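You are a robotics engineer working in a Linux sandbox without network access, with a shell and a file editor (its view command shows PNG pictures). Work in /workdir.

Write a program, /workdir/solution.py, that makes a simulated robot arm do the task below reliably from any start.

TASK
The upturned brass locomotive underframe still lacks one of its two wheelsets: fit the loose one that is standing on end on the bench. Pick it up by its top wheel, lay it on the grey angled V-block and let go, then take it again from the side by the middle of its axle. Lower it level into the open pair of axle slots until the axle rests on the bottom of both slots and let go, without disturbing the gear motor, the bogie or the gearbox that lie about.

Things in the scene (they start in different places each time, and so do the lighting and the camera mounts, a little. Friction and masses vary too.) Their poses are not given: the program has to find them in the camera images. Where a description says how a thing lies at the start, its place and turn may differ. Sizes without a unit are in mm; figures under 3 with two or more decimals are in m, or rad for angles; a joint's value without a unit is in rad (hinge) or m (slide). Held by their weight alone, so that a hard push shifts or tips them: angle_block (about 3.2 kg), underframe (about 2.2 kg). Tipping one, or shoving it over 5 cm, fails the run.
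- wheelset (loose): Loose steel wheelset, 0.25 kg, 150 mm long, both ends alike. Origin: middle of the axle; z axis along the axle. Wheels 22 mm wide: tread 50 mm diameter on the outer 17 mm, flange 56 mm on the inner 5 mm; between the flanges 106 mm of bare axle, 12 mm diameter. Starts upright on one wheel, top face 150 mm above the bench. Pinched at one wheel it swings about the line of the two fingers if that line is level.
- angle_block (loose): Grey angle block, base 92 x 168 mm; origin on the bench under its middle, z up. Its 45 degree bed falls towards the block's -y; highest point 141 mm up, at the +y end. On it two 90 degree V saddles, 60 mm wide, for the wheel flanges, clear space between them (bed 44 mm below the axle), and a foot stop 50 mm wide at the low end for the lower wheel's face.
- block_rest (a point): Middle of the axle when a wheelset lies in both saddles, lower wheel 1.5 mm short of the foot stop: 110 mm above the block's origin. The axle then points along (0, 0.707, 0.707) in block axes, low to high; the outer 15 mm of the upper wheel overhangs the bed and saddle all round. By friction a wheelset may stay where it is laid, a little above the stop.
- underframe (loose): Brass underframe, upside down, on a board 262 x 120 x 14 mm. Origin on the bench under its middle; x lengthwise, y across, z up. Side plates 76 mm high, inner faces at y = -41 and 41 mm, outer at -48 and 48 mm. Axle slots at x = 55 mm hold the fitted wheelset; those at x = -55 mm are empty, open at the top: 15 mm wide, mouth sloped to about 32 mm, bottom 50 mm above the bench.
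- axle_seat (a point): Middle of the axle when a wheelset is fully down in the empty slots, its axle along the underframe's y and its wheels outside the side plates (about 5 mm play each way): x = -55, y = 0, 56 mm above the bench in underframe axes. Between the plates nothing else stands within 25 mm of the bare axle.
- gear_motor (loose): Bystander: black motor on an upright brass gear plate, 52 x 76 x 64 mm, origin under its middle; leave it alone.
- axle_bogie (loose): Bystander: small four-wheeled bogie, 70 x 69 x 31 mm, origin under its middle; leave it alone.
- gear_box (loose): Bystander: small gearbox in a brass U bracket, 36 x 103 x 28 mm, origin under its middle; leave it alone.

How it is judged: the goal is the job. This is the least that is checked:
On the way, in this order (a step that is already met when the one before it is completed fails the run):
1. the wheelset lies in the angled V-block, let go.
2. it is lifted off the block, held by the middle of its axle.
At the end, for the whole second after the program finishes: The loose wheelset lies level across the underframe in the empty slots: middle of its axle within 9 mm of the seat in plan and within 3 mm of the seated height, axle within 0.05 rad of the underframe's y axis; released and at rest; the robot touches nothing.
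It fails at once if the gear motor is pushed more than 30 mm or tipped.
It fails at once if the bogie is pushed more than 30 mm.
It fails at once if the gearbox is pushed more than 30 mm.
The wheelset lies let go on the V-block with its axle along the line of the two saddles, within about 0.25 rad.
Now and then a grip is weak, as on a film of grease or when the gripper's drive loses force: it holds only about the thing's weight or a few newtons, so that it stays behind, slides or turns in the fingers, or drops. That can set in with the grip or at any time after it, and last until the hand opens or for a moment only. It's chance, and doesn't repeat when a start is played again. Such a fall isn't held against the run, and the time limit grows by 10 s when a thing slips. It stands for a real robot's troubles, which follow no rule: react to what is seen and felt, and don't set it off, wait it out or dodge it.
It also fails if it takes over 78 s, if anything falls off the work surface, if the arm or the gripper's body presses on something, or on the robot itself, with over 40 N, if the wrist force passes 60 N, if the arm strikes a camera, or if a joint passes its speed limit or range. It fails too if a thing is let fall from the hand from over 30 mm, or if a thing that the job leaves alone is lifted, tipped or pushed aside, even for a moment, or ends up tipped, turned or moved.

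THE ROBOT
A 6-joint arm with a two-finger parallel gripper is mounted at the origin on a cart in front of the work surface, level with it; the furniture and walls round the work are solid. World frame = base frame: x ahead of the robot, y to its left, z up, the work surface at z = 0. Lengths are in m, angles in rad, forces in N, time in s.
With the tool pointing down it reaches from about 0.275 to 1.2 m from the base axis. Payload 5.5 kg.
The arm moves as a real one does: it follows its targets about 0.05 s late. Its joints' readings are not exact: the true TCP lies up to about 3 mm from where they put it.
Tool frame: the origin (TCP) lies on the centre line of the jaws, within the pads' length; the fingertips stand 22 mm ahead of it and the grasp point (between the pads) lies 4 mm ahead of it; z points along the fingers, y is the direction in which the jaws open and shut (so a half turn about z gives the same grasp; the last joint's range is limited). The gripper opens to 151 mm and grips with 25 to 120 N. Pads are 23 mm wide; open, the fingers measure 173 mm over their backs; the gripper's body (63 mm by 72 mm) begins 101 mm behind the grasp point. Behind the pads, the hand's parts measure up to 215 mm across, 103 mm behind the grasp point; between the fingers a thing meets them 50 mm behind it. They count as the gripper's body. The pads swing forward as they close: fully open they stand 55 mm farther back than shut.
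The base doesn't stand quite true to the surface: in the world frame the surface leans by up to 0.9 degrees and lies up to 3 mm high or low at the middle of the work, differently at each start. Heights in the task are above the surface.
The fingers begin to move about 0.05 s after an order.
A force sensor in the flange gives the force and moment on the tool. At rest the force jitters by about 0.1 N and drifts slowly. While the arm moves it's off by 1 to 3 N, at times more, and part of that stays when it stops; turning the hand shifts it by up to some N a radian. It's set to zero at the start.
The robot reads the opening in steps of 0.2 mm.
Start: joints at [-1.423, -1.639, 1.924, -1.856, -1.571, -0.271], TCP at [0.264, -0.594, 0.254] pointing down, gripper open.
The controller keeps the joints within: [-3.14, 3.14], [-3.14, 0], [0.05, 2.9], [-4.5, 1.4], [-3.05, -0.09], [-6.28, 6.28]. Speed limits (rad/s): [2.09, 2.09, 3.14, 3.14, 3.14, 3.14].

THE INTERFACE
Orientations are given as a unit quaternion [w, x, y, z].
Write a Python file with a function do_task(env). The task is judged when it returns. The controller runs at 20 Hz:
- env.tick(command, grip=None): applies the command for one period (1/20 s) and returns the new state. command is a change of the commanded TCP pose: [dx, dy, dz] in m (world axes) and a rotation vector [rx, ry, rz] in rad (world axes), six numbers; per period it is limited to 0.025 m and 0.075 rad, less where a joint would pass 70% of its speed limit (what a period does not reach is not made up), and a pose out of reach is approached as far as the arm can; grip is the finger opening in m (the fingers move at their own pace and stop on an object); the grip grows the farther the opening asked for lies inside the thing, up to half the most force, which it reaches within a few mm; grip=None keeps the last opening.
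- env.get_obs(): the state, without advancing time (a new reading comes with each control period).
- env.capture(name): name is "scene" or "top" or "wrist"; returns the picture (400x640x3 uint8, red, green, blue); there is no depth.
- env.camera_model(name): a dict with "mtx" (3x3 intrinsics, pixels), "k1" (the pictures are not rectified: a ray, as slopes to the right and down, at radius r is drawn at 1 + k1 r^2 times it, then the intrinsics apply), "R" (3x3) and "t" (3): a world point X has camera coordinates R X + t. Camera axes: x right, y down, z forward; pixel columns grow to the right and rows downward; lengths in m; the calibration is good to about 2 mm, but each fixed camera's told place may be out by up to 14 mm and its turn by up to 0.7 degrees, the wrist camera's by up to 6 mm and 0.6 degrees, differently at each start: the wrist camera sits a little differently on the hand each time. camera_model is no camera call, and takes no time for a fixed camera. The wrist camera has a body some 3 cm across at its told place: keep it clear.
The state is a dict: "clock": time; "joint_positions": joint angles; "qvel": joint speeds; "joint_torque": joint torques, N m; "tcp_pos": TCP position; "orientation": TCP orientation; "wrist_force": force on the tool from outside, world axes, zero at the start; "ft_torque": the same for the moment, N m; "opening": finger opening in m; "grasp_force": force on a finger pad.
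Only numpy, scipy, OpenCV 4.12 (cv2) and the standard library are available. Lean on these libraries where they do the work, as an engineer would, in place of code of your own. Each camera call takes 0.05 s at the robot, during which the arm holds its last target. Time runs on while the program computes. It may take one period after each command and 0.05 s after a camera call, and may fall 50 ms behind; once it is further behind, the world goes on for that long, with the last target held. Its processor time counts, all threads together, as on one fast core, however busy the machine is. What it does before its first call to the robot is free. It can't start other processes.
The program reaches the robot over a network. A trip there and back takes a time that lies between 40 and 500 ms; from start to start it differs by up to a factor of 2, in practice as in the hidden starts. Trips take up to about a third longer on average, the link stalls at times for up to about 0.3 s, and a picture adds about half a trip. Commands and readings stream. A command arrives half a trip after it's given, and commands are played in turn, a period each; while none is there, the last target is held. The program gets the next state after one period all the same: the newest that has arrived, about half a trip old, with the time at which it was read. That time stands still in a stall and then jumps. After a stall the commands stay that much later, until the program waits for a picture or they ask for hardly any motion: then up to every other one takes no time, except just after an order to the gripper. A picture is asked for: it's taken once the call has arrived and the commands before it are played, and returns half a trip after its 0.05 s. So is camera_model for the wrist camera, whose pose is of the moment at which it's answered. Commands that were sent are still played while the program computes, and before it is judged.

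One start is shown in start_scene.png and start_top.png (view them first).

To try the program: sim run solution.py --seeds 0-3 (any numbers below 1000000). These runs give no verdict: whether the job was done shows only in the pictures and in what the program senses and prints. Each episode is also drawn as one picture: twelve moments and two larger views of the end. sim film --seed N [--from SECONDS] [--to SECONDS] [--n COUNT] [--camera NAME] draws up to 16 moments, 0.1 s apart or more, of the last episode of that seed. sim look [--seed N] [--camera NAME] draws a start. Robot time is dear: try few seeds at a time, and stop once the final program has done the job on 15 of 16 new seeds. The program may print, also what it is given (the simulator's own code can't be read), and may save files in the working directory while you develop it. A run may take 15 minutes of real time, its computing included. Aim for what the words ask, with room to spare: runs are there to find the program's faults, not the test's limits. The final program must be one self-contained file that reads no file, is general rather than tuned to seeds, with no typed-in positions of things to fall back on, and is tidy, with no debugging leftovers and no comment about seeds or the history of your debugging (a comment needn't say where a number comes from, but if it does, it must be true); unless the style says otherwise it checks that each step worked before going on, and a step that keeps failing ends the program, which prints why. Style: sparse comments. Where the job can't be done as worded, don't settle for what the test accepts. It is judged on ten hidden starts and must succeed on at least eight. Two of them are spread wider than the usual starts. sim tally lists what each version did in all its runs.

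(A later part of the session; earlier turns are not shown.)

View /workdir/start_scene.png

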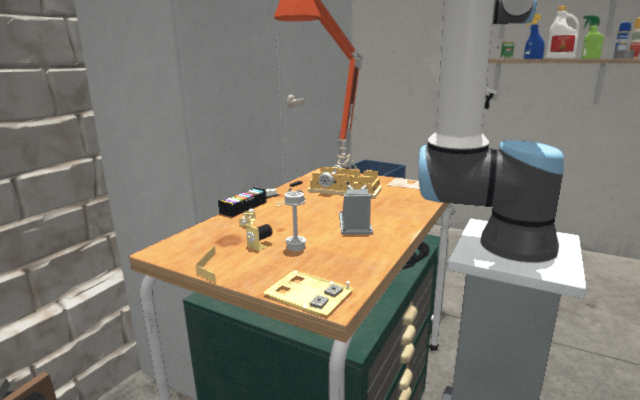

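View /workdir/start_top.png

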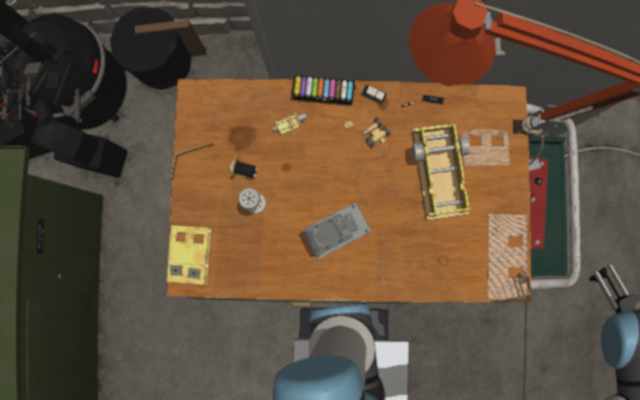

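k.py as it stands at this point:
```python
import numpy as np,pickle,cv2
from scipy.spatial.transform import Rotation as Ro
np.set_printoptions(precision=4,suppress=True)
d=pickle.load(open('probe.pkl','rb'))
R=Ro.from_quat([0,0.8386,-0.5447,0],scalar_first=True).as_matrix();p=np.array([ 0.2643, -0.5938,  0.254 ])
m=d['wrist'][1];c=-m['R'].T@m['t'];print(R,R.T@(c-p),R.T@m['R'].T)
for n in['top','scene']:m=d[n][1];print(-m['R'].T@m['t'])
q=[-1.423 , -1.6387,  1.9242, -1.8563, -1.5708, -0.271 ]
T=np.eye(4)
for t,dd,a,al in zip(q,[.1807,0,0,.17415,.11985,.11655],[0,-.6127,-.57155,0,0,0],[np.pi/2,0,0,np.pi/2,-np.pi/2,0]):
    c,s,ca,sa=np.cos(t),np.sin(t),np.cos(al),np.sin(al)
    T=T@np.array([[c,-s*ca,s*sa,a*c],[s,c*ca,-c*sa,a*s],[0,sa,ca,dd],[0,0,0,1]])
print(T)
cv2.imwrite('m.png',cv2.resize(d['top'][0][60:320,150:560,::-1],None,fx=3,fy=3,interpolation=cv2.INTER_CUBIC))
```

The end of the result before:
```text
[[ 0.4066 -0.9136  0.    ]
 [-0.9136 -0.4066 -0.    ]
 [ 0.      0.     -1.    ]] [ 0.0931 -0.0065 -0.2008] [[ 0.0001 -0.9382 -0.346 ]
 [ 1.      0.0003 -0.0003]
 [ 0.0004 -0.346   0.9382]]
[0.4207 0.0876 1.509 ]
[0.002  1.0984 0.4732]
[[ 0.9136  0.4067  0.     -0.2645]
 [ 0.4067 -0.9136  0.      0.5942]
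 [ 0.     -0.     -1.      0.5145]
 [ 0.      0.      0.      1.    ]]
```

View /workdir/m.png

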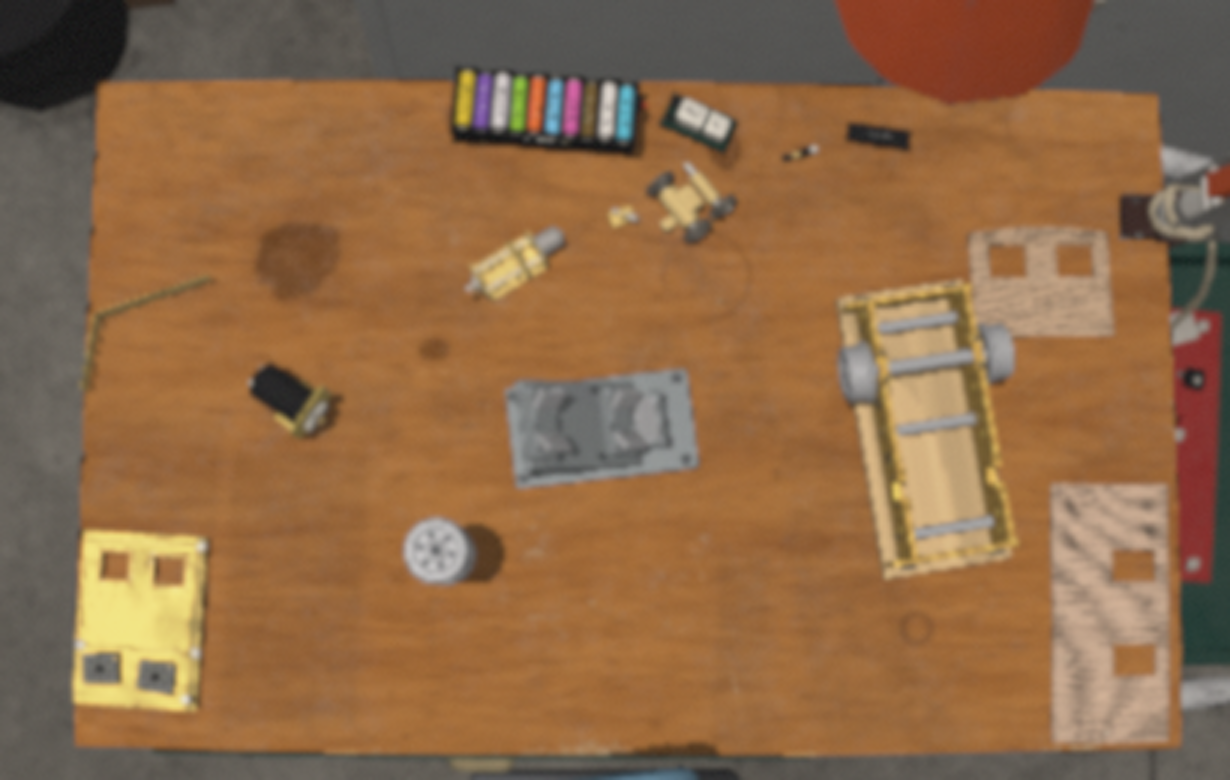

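```bash
cd /workdir; cat > k.py <<'E'
import numpy as np,pickle,cv2
np.set_printoptions(precision=3,suppress=True)
d=pickle.load(open('probe.pkl','rb'))
def ray(m,u):
    x=cv2.undistortPoints(np.array([[u]],float),m['mtx'],np.array([m['k1'],0,0,0]))[0,0]
    return -m['R'].T@m['t'],m['R'].T@np.r_[x,1]
m=d['top'][1]
for n,u,z in[('ws',(436,550),.15),('blk',(603,428),.01),('uf',(928,428),.014),('c',(75,745),0),('c',(98,82),0),('c',(1158,95),0),('c',(1180,757),0)]:
    c,r=ray(m,(150+u[0]/3,60+u[1]/3));print(n,c+r*(z-c[2])/r[2])
c,r=ray(m,(460,45));c2,r2=ray(d['scene'][1],(297,18))
t=np.linalg.lstsq(np.c_[r,-r2],c2-c)[0];print(c+r*t[0],c2+r2*t[1])
E
python3 k.py
```

```text
ws [0.449 0.178 0.15 ]
blk [0.563 0.034 0.01 ]
uf [ 0.561 -0.266  0.014]
c [0.27  0.524 0.   ]
c [0.901 0.519 0.   ]
c [ 0.888 -0.513  0.   ]
c [ 0.251 -0.507  0.   ]
[ 0.776 -0.134  0.625] [ 0.718 -0.168  0.61 ]
```

```bash
cd /workdir; python3 -c "
import pickle,cv2,numpy as np
d=pickle.load(open('probe.pkl','rb'))
cv2.imwrite('m.png',cv2.resize(np.vstack([d['scene'][0][:200,200:520,::-1],d['top'][0][:200,320:,::-1]]),None,fx=3,fy=3,interpolation=cv2.INTER_CUBIC))"
```

View /workdir/m.png

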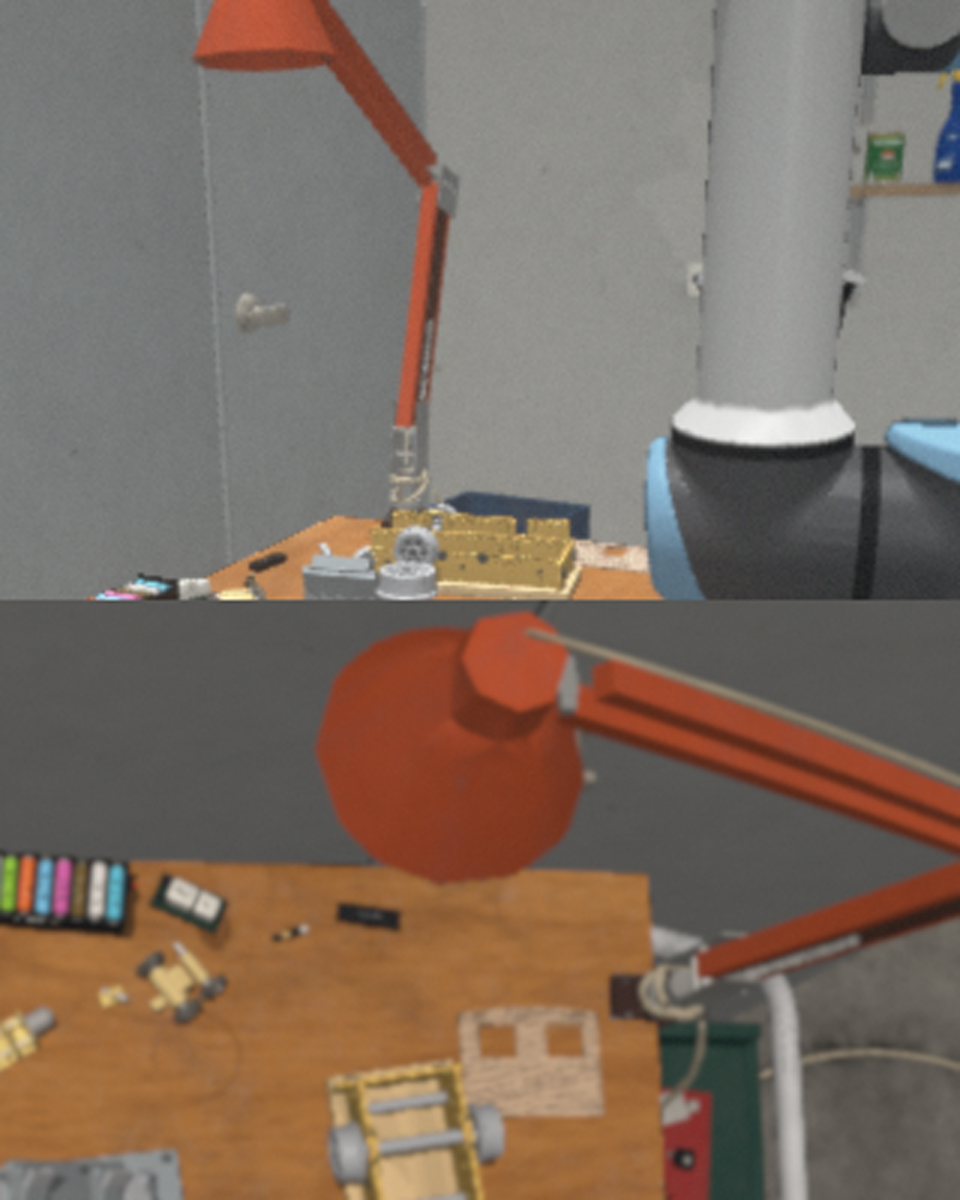

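```bash
cd /workdir; cat > survey.py <<'E'
import numpy as np, pickle
from scipy.spatial.transform import Rotation as Ro
def do_task(env):
    s=env.get_obs()
    P=[s['tcp_pos'].copy(),Ro.from_quat(s['orientation'],scalar_first=True)]
    out=[]
    def move(p,R):
        dp=p-P[0];dr=(R*P[1].inv()).as_rotvec()
        n=int(max(np.linalg.norm(dp)/.018,np.linalg.norm(dr)/.06)*1.5)+6
        u=np.linspace(0,1,n+1);u=np.diff(3*u*u-2*u**3)
        for k in u: env.tick(np.r_[dp,dr]*k)
        P[:]=p,R
        for k in range(5): env.tick(np.zeros(6))
    def snap(n,cam='wrist'):
        im=env.capture(cam);m=env.camera_model(cam);s=env.get_obs();out.append((n,im,m,s))
        print(n,s['clock'],(s['tcp_pos']-P[0]).round(4),s['joint_positions'].round(2),s['wrist_force'].round(2),s['ft_torque'].round(3))
    def look(n,t,yaw,tilt,dist):
        R=Ro.from_euler('z',yaw,degrees=True)*Ro.from_euler('y',tilt,degrees=True)*Ro.from_euler('x',np.pi)
        move(np.array(t)-R.apply([.093-.09*dist,0,dist-.2]),R);snap(n)
    snap('top','top');snap('scene','scene')
    move(np.array([.35,-.45,.27]),P[1])
    uf=[.55,-.266,.05];b=[.563,.034,.07];w=[.449,.178,.1]
    look('uf',uf,-90,0,.34)
    look('uf',uf,-90,30,.36)
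    look('uf',uf,-170,25,.40)
    look('b',b,-180,45,.42)
    look('w',w,-180,25,.36)
    look('b',b,-135,35,.40)
    look('b',b,-90,35,.38)
    look('b',b,-90,0,.36)
    look('w',w,-80,0,.33)
    look('w',w,0,0,.33)
    look('b',b,0,0,.36)
    look('b',b,90,0,.36)
    look('b',b,120,30,.42)
    look('uf',uf,90,20,.42)
    look('uf',uf,90,0,.32)
    for g in (.1,.05,.012,0):
        for k in range(12): env.tick(np.zeros(6),g)
        snap('g')
    pickle.dump(out,open('survey.pkl','wb'))
E
sim run survey.py --seeds 0; python3 -c "
import pickle,cv2,numpy as np
d=pickle.load(open('survey.pkl','rb'))
for k in ['b','uf','wg']:
    a=[x[1][:,:,::-1] for x in d if x[0] in k]
    if k=='b': a=[cv2.resize(i[:250,170:470],None,fx=2,fy=2,interpolation=cv2.INTER_CUBIC) for i in a];c=3
    elif k=='uf': a=[cv2.resize(i[:250,120:520],None,fx=2,fy=2,interpolation=cv2.INTER_CUBIC) for i in a];c=2
    else:c=2
    while len(a)%c:a.append(a[0]*0)
    cv2.imwrite(k+'.png',np.vstack([np.hstack(a[i:i+c]) for i in range(0,len(a),c)]))"
```

View /workdir/b.png

View /workdir/uf.png

View /workdir/wg.png

```text
seed 0: ran (38.98 s)
  peaks (forces smoothed over 0.04 s; joint_speed as a share of its limit): {'wrist_N': 6.96, 'joint_speed': 0.71}
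  printed:
    top 0.2083 [-0. -0. -0.] [-1.42 -1.64  1.92 -1.86 -1.57 -0.27] [-0.02  0.02  0.09] [ 0.007  0.002 -0.002]
    scene 0.525 [ 0. -0.  0.] [-1.42 -1.64  1.92 -1.86 -1.57 -0.27] [-0.04 -0.03 -0.17] [ 0.001 -0.003  0.   ]
    uf 4.1083 [ 0. -0.  0.] [-0.66 -1.71  2.11 -1.97 -1.57  0.92] [ 3.18 -1.63 -0.71] [-0.055 -0.104 -0.016]
    uf 5.725 [ 0. -0.  0.] [-0.96 -1.46  1.81 -1.47 -1.28  0.54] [ 3.37 -1.91  3.76] [-1.574 -0.146 -0.063]
    uf 8.4083 [ 0. -0.  0.] [-1.07 -1.95  2.25 -2.02 -1.16  1.92] [  6.63 -13.05   3.02] [-0.658  1.045 -0.12 ]
    b 10.6833 [ 0. -0.  0.] [-1.08 -2.93  2.63 -1.71 -0.9   2.22] [  4.42 -14.69   5.35] [-0.434  1.974 -0.27 ]
    w 12.2583 [ 0.     -0.0225 -0.0014] [-0.08 -2.34  2.47 -2.19 -1.53  3.07] [  5.98 -14.41   3.07] [-0.48   1.229 -0.137]
    b 14.2417 [ 0.     -0.0225 -0.0014] [-0.96 -2.1   2.33 -1.66 -0.92  1.35] [ 6.69 -7.49  4.78] [-1.545  1.062 -0.193]
    b 16.15 [ 0.     -0.0225 -0.0014] [-0.73 -1.64  1.98 -1.43 -1.1   0.72] [ 3.64 -1.93  4.47] [-1.884 -0.173 -0.085]
    b 17.875 [ 0.     -0.0225 -0.0014] [-0.22 -1.78  2.08 -1.87 -1.52  1.35] [ 2.71 -2.   -0.62] [-0.207 -0.111 -0.023]
    w 19.5917 [ 0.     -0.0225 -0.0014] [ 0.06 -1.94  2.2  -1.82 -1.52  1.45] [ 2.04 -0.21 -0.04] [-0.152 -0.121 -0.005]
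    w 22.425 [ 0.     -0.0225 -0.0014] [-0.04 -2.05  2.25 -1.72 -1.58 -0.04] [-8.93 -2.92  0.5 ] [-0.062  0.14   0.074]
    b 24.375 [ 0.     -0.0225 -0.0014] [-0.32 -1.86  2.14 -1.8  -1.59 -0.31] [-10.22  -3.77   0.09] [-0.118  0.179  0.095]
    b 27.475 [ 0.     -0.0225 -0.0014] [-0.37 -1.78  2.1  -1.91 -1.62 -1.94] [-7.40e+00 -1.68e+01  1.00e-02] [-0.419  0.241  0.162]
    b 29.4583 [ 0.     -0.0225 -0.0014] [ 0.15 -1.9   2.23 -2.13 -2.1  -2.01] [ -3.17 -17.96   3.85] [ 0.869  0.939 -0.051]
    uf 32.0083 [ 0.     -0.0225 -0.0014] [-0.53 -1.77  2.1  -2.11 -1.91 -2.14] [ -7.6  -16.2    2.98] [0.664 0.27  0.078]
    uf 33.525 [ 0.     -0.0225 -0.0014] [-0.82 -1.59  2.05 -2.07 -1.6  -2.39] [ -7.05 -16.24   0.47] [-0.396  0.242  0.153]
    g 34.5333 [ 0.     -0.0225 -0.0014] [-0.82 -1.59  2.05 -2.07 -1.6  -2.39] [ -7.34 -16.51   0.51] [-0.399  0.248  0.153]
    g 35.5667 [ 0.     -0.0225 -0.0014] [-0.82 -1.59  2.05 -2.07 -1.6  -2.39] [ -7.26 -16.33   0.57] [-0.392  0.251  0.148]
    g 36.5833 [ 0.     -0.0225 -0.0014] [-0.82 -1.59  2.05 -2.07 -1.6  -2.39] [ -7.17 -16.54   0.75] [-0.4    0.262  0.158]
    g 37.6167 [ 0.     -0.0225 -0.0014] [-0.82 -1.59  2.05 -2.07 -1.6  -2.39] [ -7.09 -16.42   0.62] [-0.396  0.242  0.171]
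seed 0 drawn, picture: /workdir/pics/film_2_0.png
1 run
```

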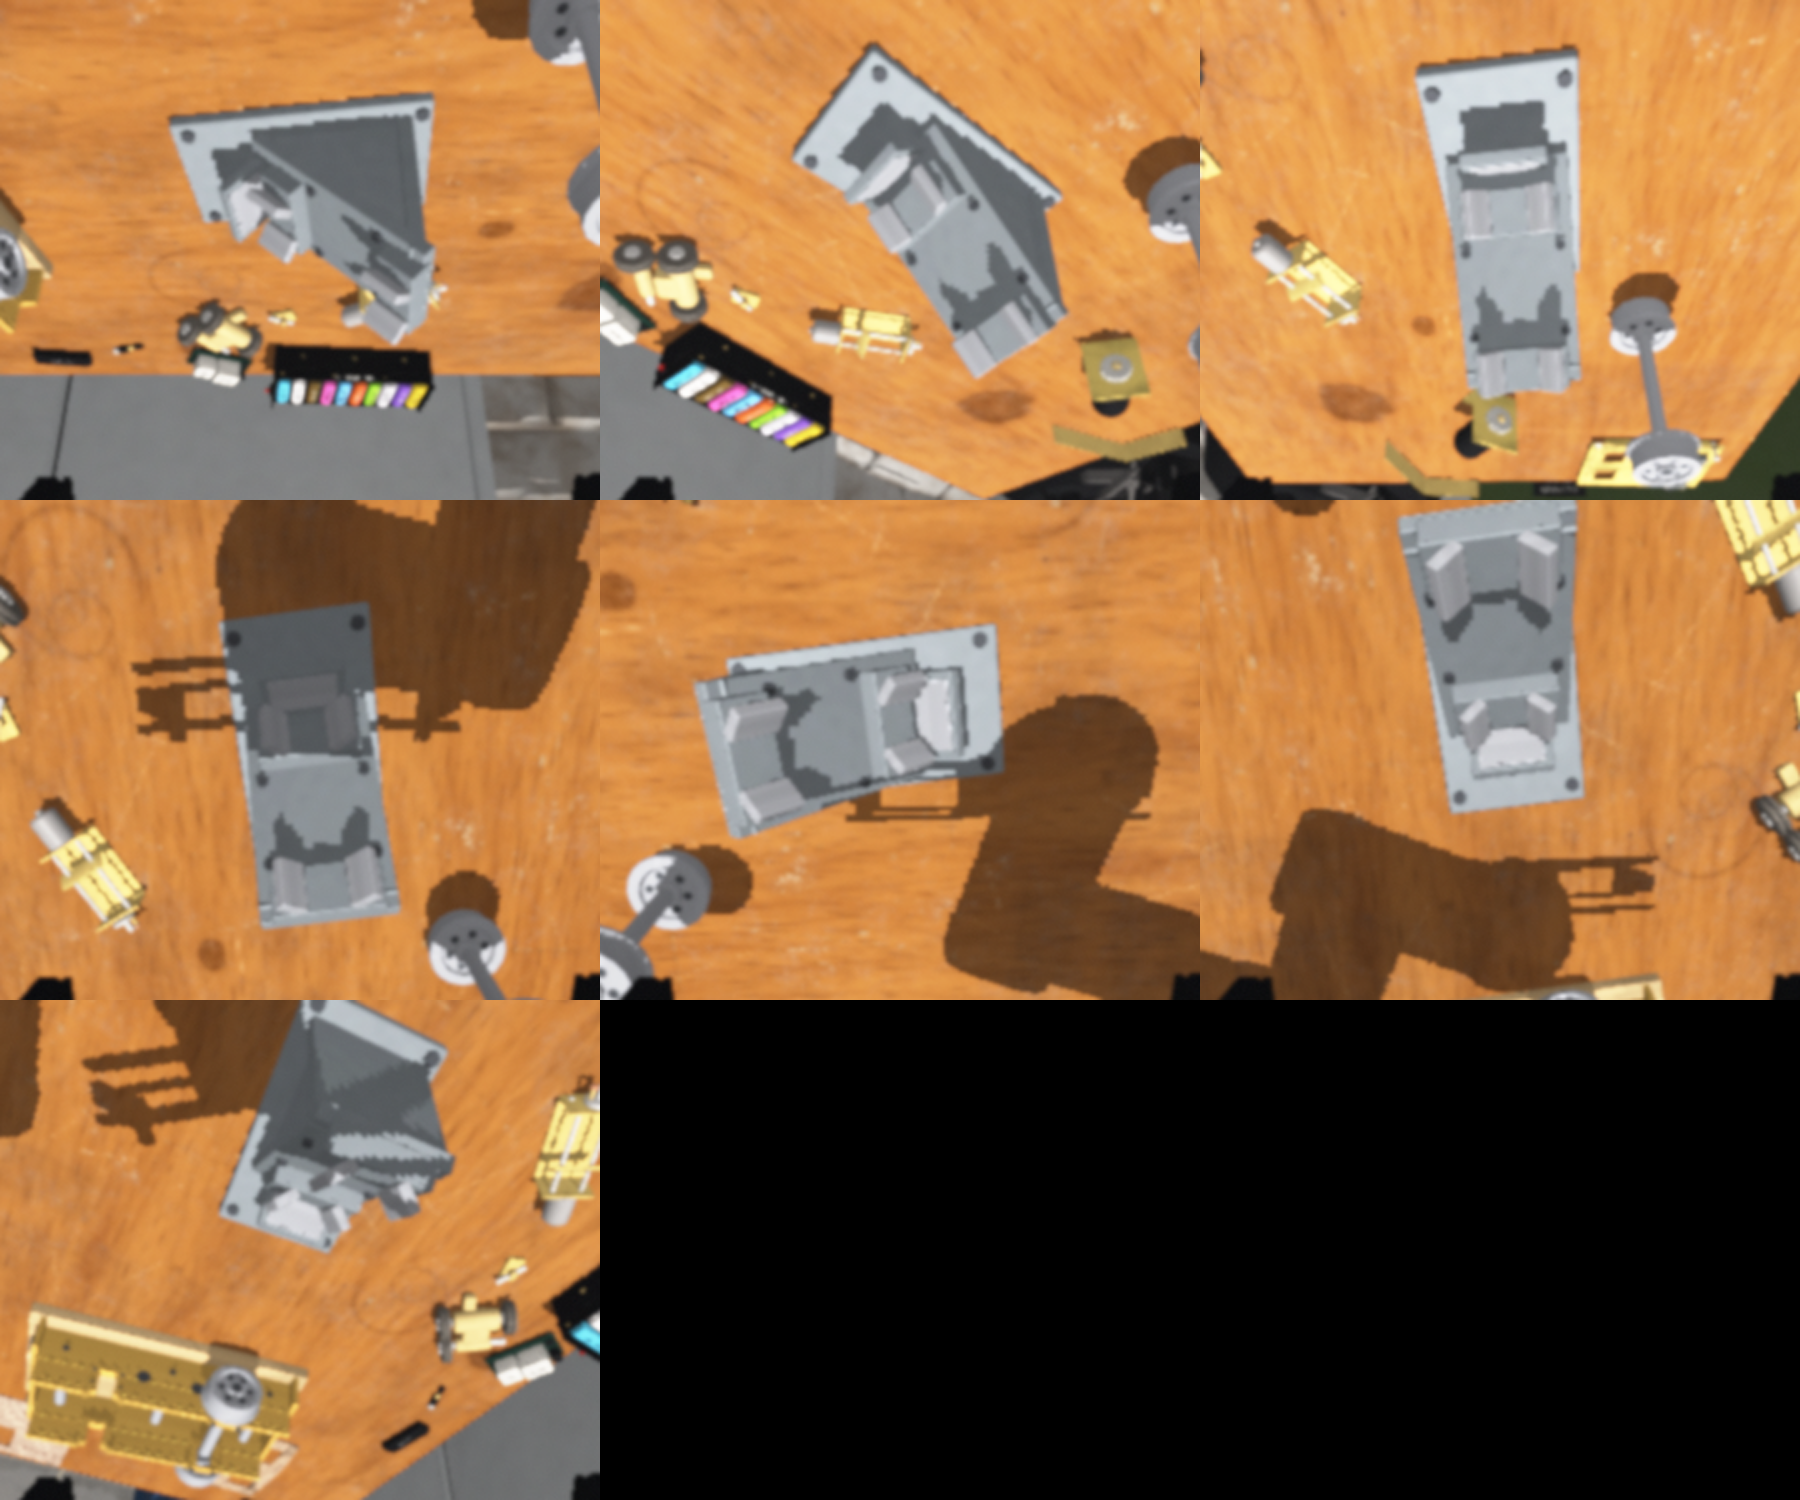

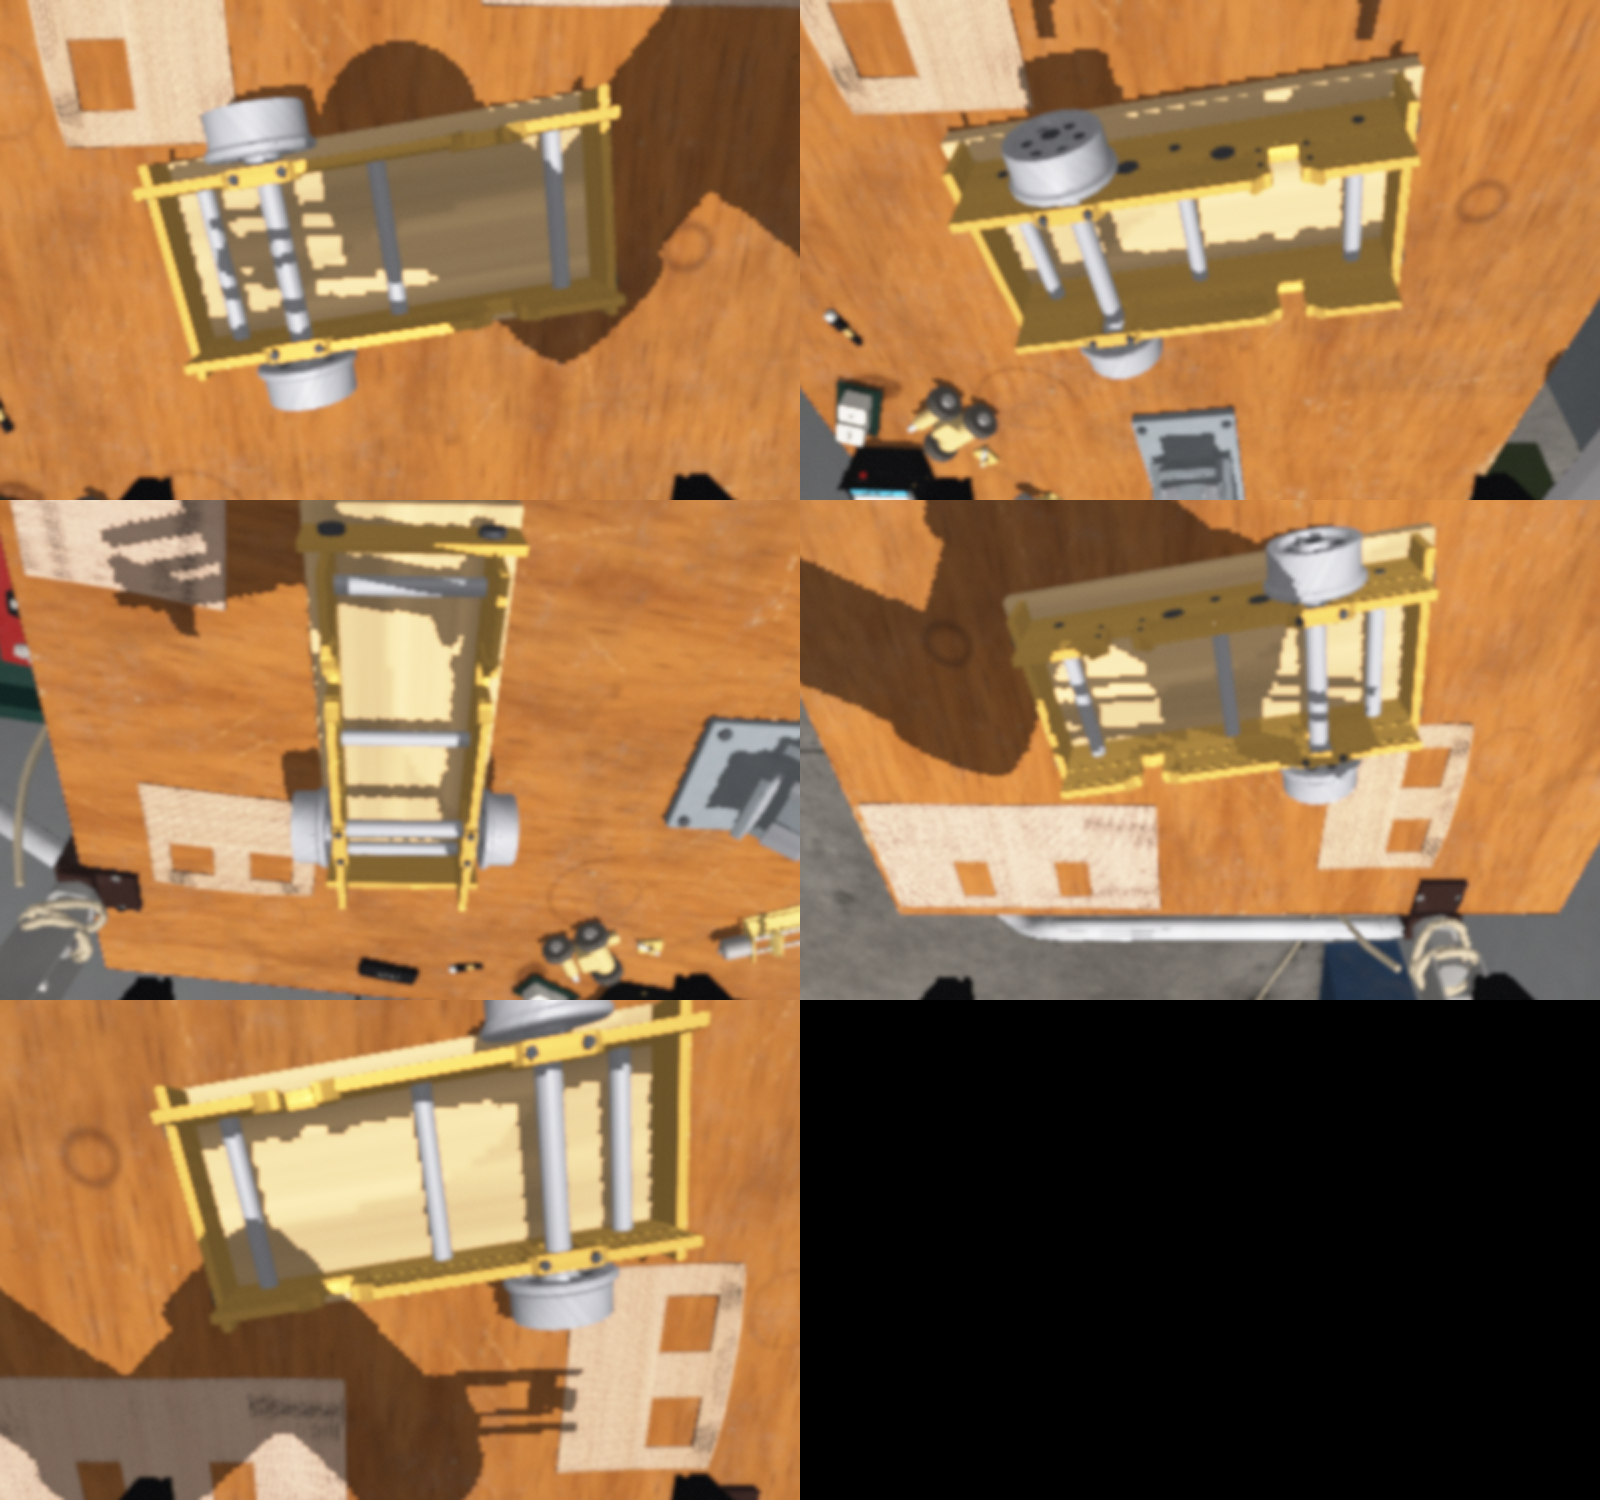

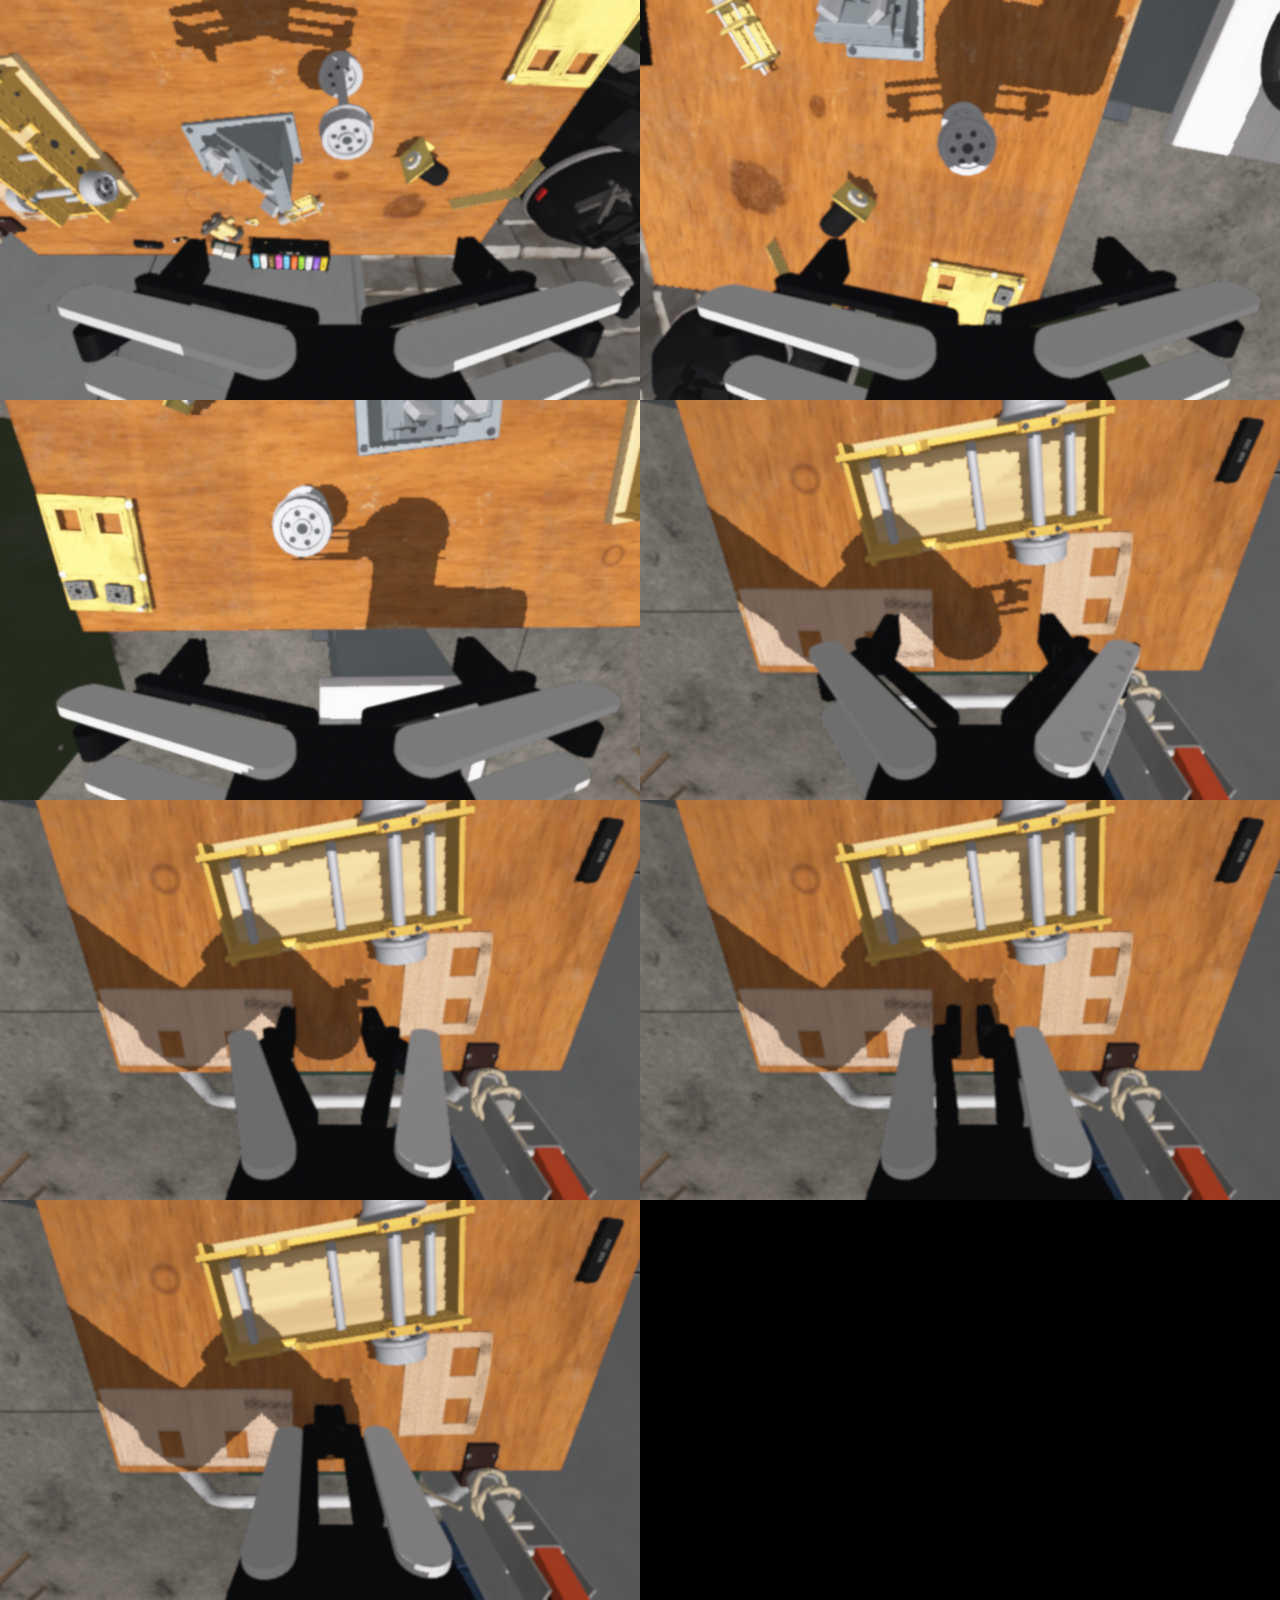

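```bash
cd /workdir; cat > tri.py <<'E'
import numpy as np,pickle,cv2
from scipy.spatial.transform import Rotation as Ro
from scipy.optimize import least_squares
np.set_printoptions(precision=1,suppress=True,linewidth=150)
d=pickle.load(open('survey.pkl','rb'))
for n,im,m,s in d[2:17:2]:
    R=Ro.from_quat(s['orientation'],scalar_first=True).as_matrix();print(1e3*R.T@(-m['R'].T@m['t']-s['tcp_pos']),1e3*Ro.from_matrix(R.T@m['R'].T).as_rotvec())
B=[x for x in d if x[0]=='b'];U=[x for x in d if x[0]=='uf']
def b(x,y): return B[x//600+3*(y//500)][2],(170+(x%600+.5)/2-.5,(y%500+.5)/2-.5)
def u(x,y): return U[x//800+2*(y//500)][2],(120+(x%800+.5)/2-.5,(y%500+.5)/2-.5)
P={'bolt--':[b(187,135),b(879,73),b(1565,77),b(358,622),b(987,763),b(1459,797),b(232,1209)],
'bolt+-':[b(214,215),b(811,161),b(1432,94),b(233,638),b(980,639),b(1572,784)],
'bolt-+':[b(423,114),b(317,1005)],
'corner--':[b(170,125),b(873,52),b(1577,57),b(369,603),b(1003,771),b(1451,813),b(220,1215)],
'corner+-':[b(794,158),b(1418,76),b(220,622),b(995,625),b(1583,797),b(328,1251)],
'bedbolt-lo':[b(310,190),b(973,204),b(1560,243),b(364,768),b(866,782),b(1449,678)],
'bedbolt+lo':[b(1465,249),b(262,779),b(851,674),b(1557,665)],
'bedbolt-hi':[b(374,237),b(1021,277),b(1564,329),b(378,848)],
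'bedtop-':[b(398,911),b(733,836),b(1399,519),b(1066,314)],
'bedtop+':[b(262,927),b(695,683),b(1469,388)],
'keep1':[u(233,180),u(1042,220),u(341,861),u(596,1257),u(1343,758)],
'keep2':[u(282,172),u(1088,214),u(338,834),u(545,1265),u(1306,762)],
'keep3':[u(274,354),u(1094,344),u(467,862),u(589,1042),u(1344,614)],
'keep4':[u(319,348),u(1130,340),u(471,835),u(531,1052),u(1299,621)],
'plate+-':[u(136,194),u(951,229),u(342,908),u(701,1241)],
'plate++':[u(186,370),u(1016,351),u(462,909),u(709,1018),u(1437,595)],
'plate--':[u(620,112),u(1418,163),u(212,1316),u(1061,794)],
'plate-+':[u(625,300),u(1401,305),u(152,1116)],
'end--':[u(604,87),u(300,548),u(228,1329)],
'end-+':[u(527,550),u(160,1088),u(612,314)],
'end+-':[u(143,166),u(683,1258),u(329,885)],
'rod0-':[u(551,133),u(337,585),u(268,1286),u(1099,753)],
'rod0+':[u(561,287),u(1351,257),u(485,587),u(230,1122)],
'rod1+':[u(399,311),u(1200,276),u(468,740),u(421,1087)],
'rod1-':[u(377,163),u(342,738),u(443,1259),u(1232,735)],
'rod2+':[u(240,336),u(1055,294),u(619,1049)],
'rod2-':[u(622,1230),u(1373,715),u(348,849)],
}
def res(x):
    r=[x[:3]/3,x[3:6]/6];D=Ro.from_rotvec(x[3:6]/1e3).as_matrix()
    for X,o in zip(x[6:].reshape(-1,3),P.values()):
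        for m,uv in o:
            c=D@(m['R']@X/1e3+m['t'])+x[:3]/1e3;c=c/c[2];c[:2]*=1+m['k1']*(c[:2]@c[:2]);r.append((m['mtx']@c)[:2]-uv)
    return np.concatenate(r)
x=np.r_[np.zeros(6),np.concatenate([[560,30 if k[0] in 'bc' else -260,50] for k in P])]
s=least_squares(res,x,loss='soft_l1',f_scale=.5);print(s.x[:6],np.std(s.fun))
X=dict(zip(P,s.x[6:].reshape(-1,3)))
e=X['bolt+-']-X['bolt--'];e2=X['bolt-+']-X['bolt--'];a=np.arctan2(-e2[0],e2[1]);R=Ro.from_euler('z',a);o=(X['corner--']+X['corner+-'])/2+R.apply([0,84,0]);o[2]=0;print(o,a)
k=[X[f'keep{i}'] for i in(1,2,3,4)];e=X['plate+-']+X['plate++']-X['plate--']-X['plate-+'];a2=np.arctan2(e[1],e[0]);R2=Ro.from_euler('z',a2);o2=np.mean(k,0)-R2.apply([55,0,0]);o2[2]=0;print(o2,a2)
for n,v in X.items(): print(n,R.inv().apply(v-o) if n[0] in 'bc' else R2.inv().apply(v-o2))
cr=[(B[0],240,30),(B[1],250,20),(B[4],200,30),(B[5],230,0),(B[6],250,0),(B[2],240,30)]
a=[cv2.resize(v[1][y:y+170,x:x+170,::-1],None,fx=3.5,fy=3.5,interpolation=cv2.INTER_CUBIC) for v,x,y in cr]
cv2.imwrite('m.png',np.vstack([np.hstack(a[:3]),np.hstack(a[3:])]))
E
python3 tri.py
```

View /workdir/m.png

```text
[  93.    -6.5 -200.8] [-276.9 -277.5 1552.9]
[  93.    -6.4 -200.8] [-276.9 -277.5 1552.9]
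[  93.    -6.5 -200.8] [-276.9 -277.5 1552.9]
[  93.    -6.4 -200.8] [-276.9 -277.5 1552.9]
[  93.    -6.5 -200.8] [-276.9 -277.5 1552.9]
[  93.    -6.5 -200.8] [-276.9 -277.5 1552.9]
[  93.    -6.5 -200.8] [-276.9 -277.5 1552.9]
[  93.    -6.4 -200.8] [-276.9 -277.5 1552.9]
[ 0.8  3.5  0.2 -4.8 -4.5  1.1] 0.4144831769551561
[561.  35.   0.] 0.11602883779885137
[ 561.9 -264.4    0. ] 0.15763771330888604
bolt-- [-38.2 -74.5   9.4]
bolt+- [ 38.4 -73.8   9.8]
bolt-+ [-38.2  76.1  11.1]
corner-- [-45.4 -84.4   8.1]
corner+- [ 45.4 -83.6   7.3]
bedbolt-lo [-30.9   4.6  58.1]
bedbolt+lo [29.8  5.  55.7]
bedbolt-hi [-31.3  41.3  98.3]
bedtop- [-38.5  73.4 115.2]
bedtop+ [ 36.5  73.8 116.9]
keep1 [ 66.9 -43.6  76.9]
keep2 [ 43.4 -43.6  76.8]
keep3 [66.6 43.5 77.7]
keep4 [43.  43.7 77.9]
plate+- [115.5 -44.5  74.7]
plate++ [115.5  44.9  75.2]
plate-- [-116.5  -44.5   73.9]
plate-+ [-117.3   44.9   73.1]
end-- [-118.8  -58.2   46.3]
end-+ [-119.7   58.3   44.7]
end+- [119.8 -58.   45.7]
rod0- [-95.7 -41.8  29.8]
rod0+ [-95.7  41.1  28.5]
rod1+ [-0.3 41.1 29.3]
rod1- [ -0.6 -42.2  30.8]
rod2+ [96.4 42.3 27.5]
rod2- [ 94.5 -42.1  31.6]
```

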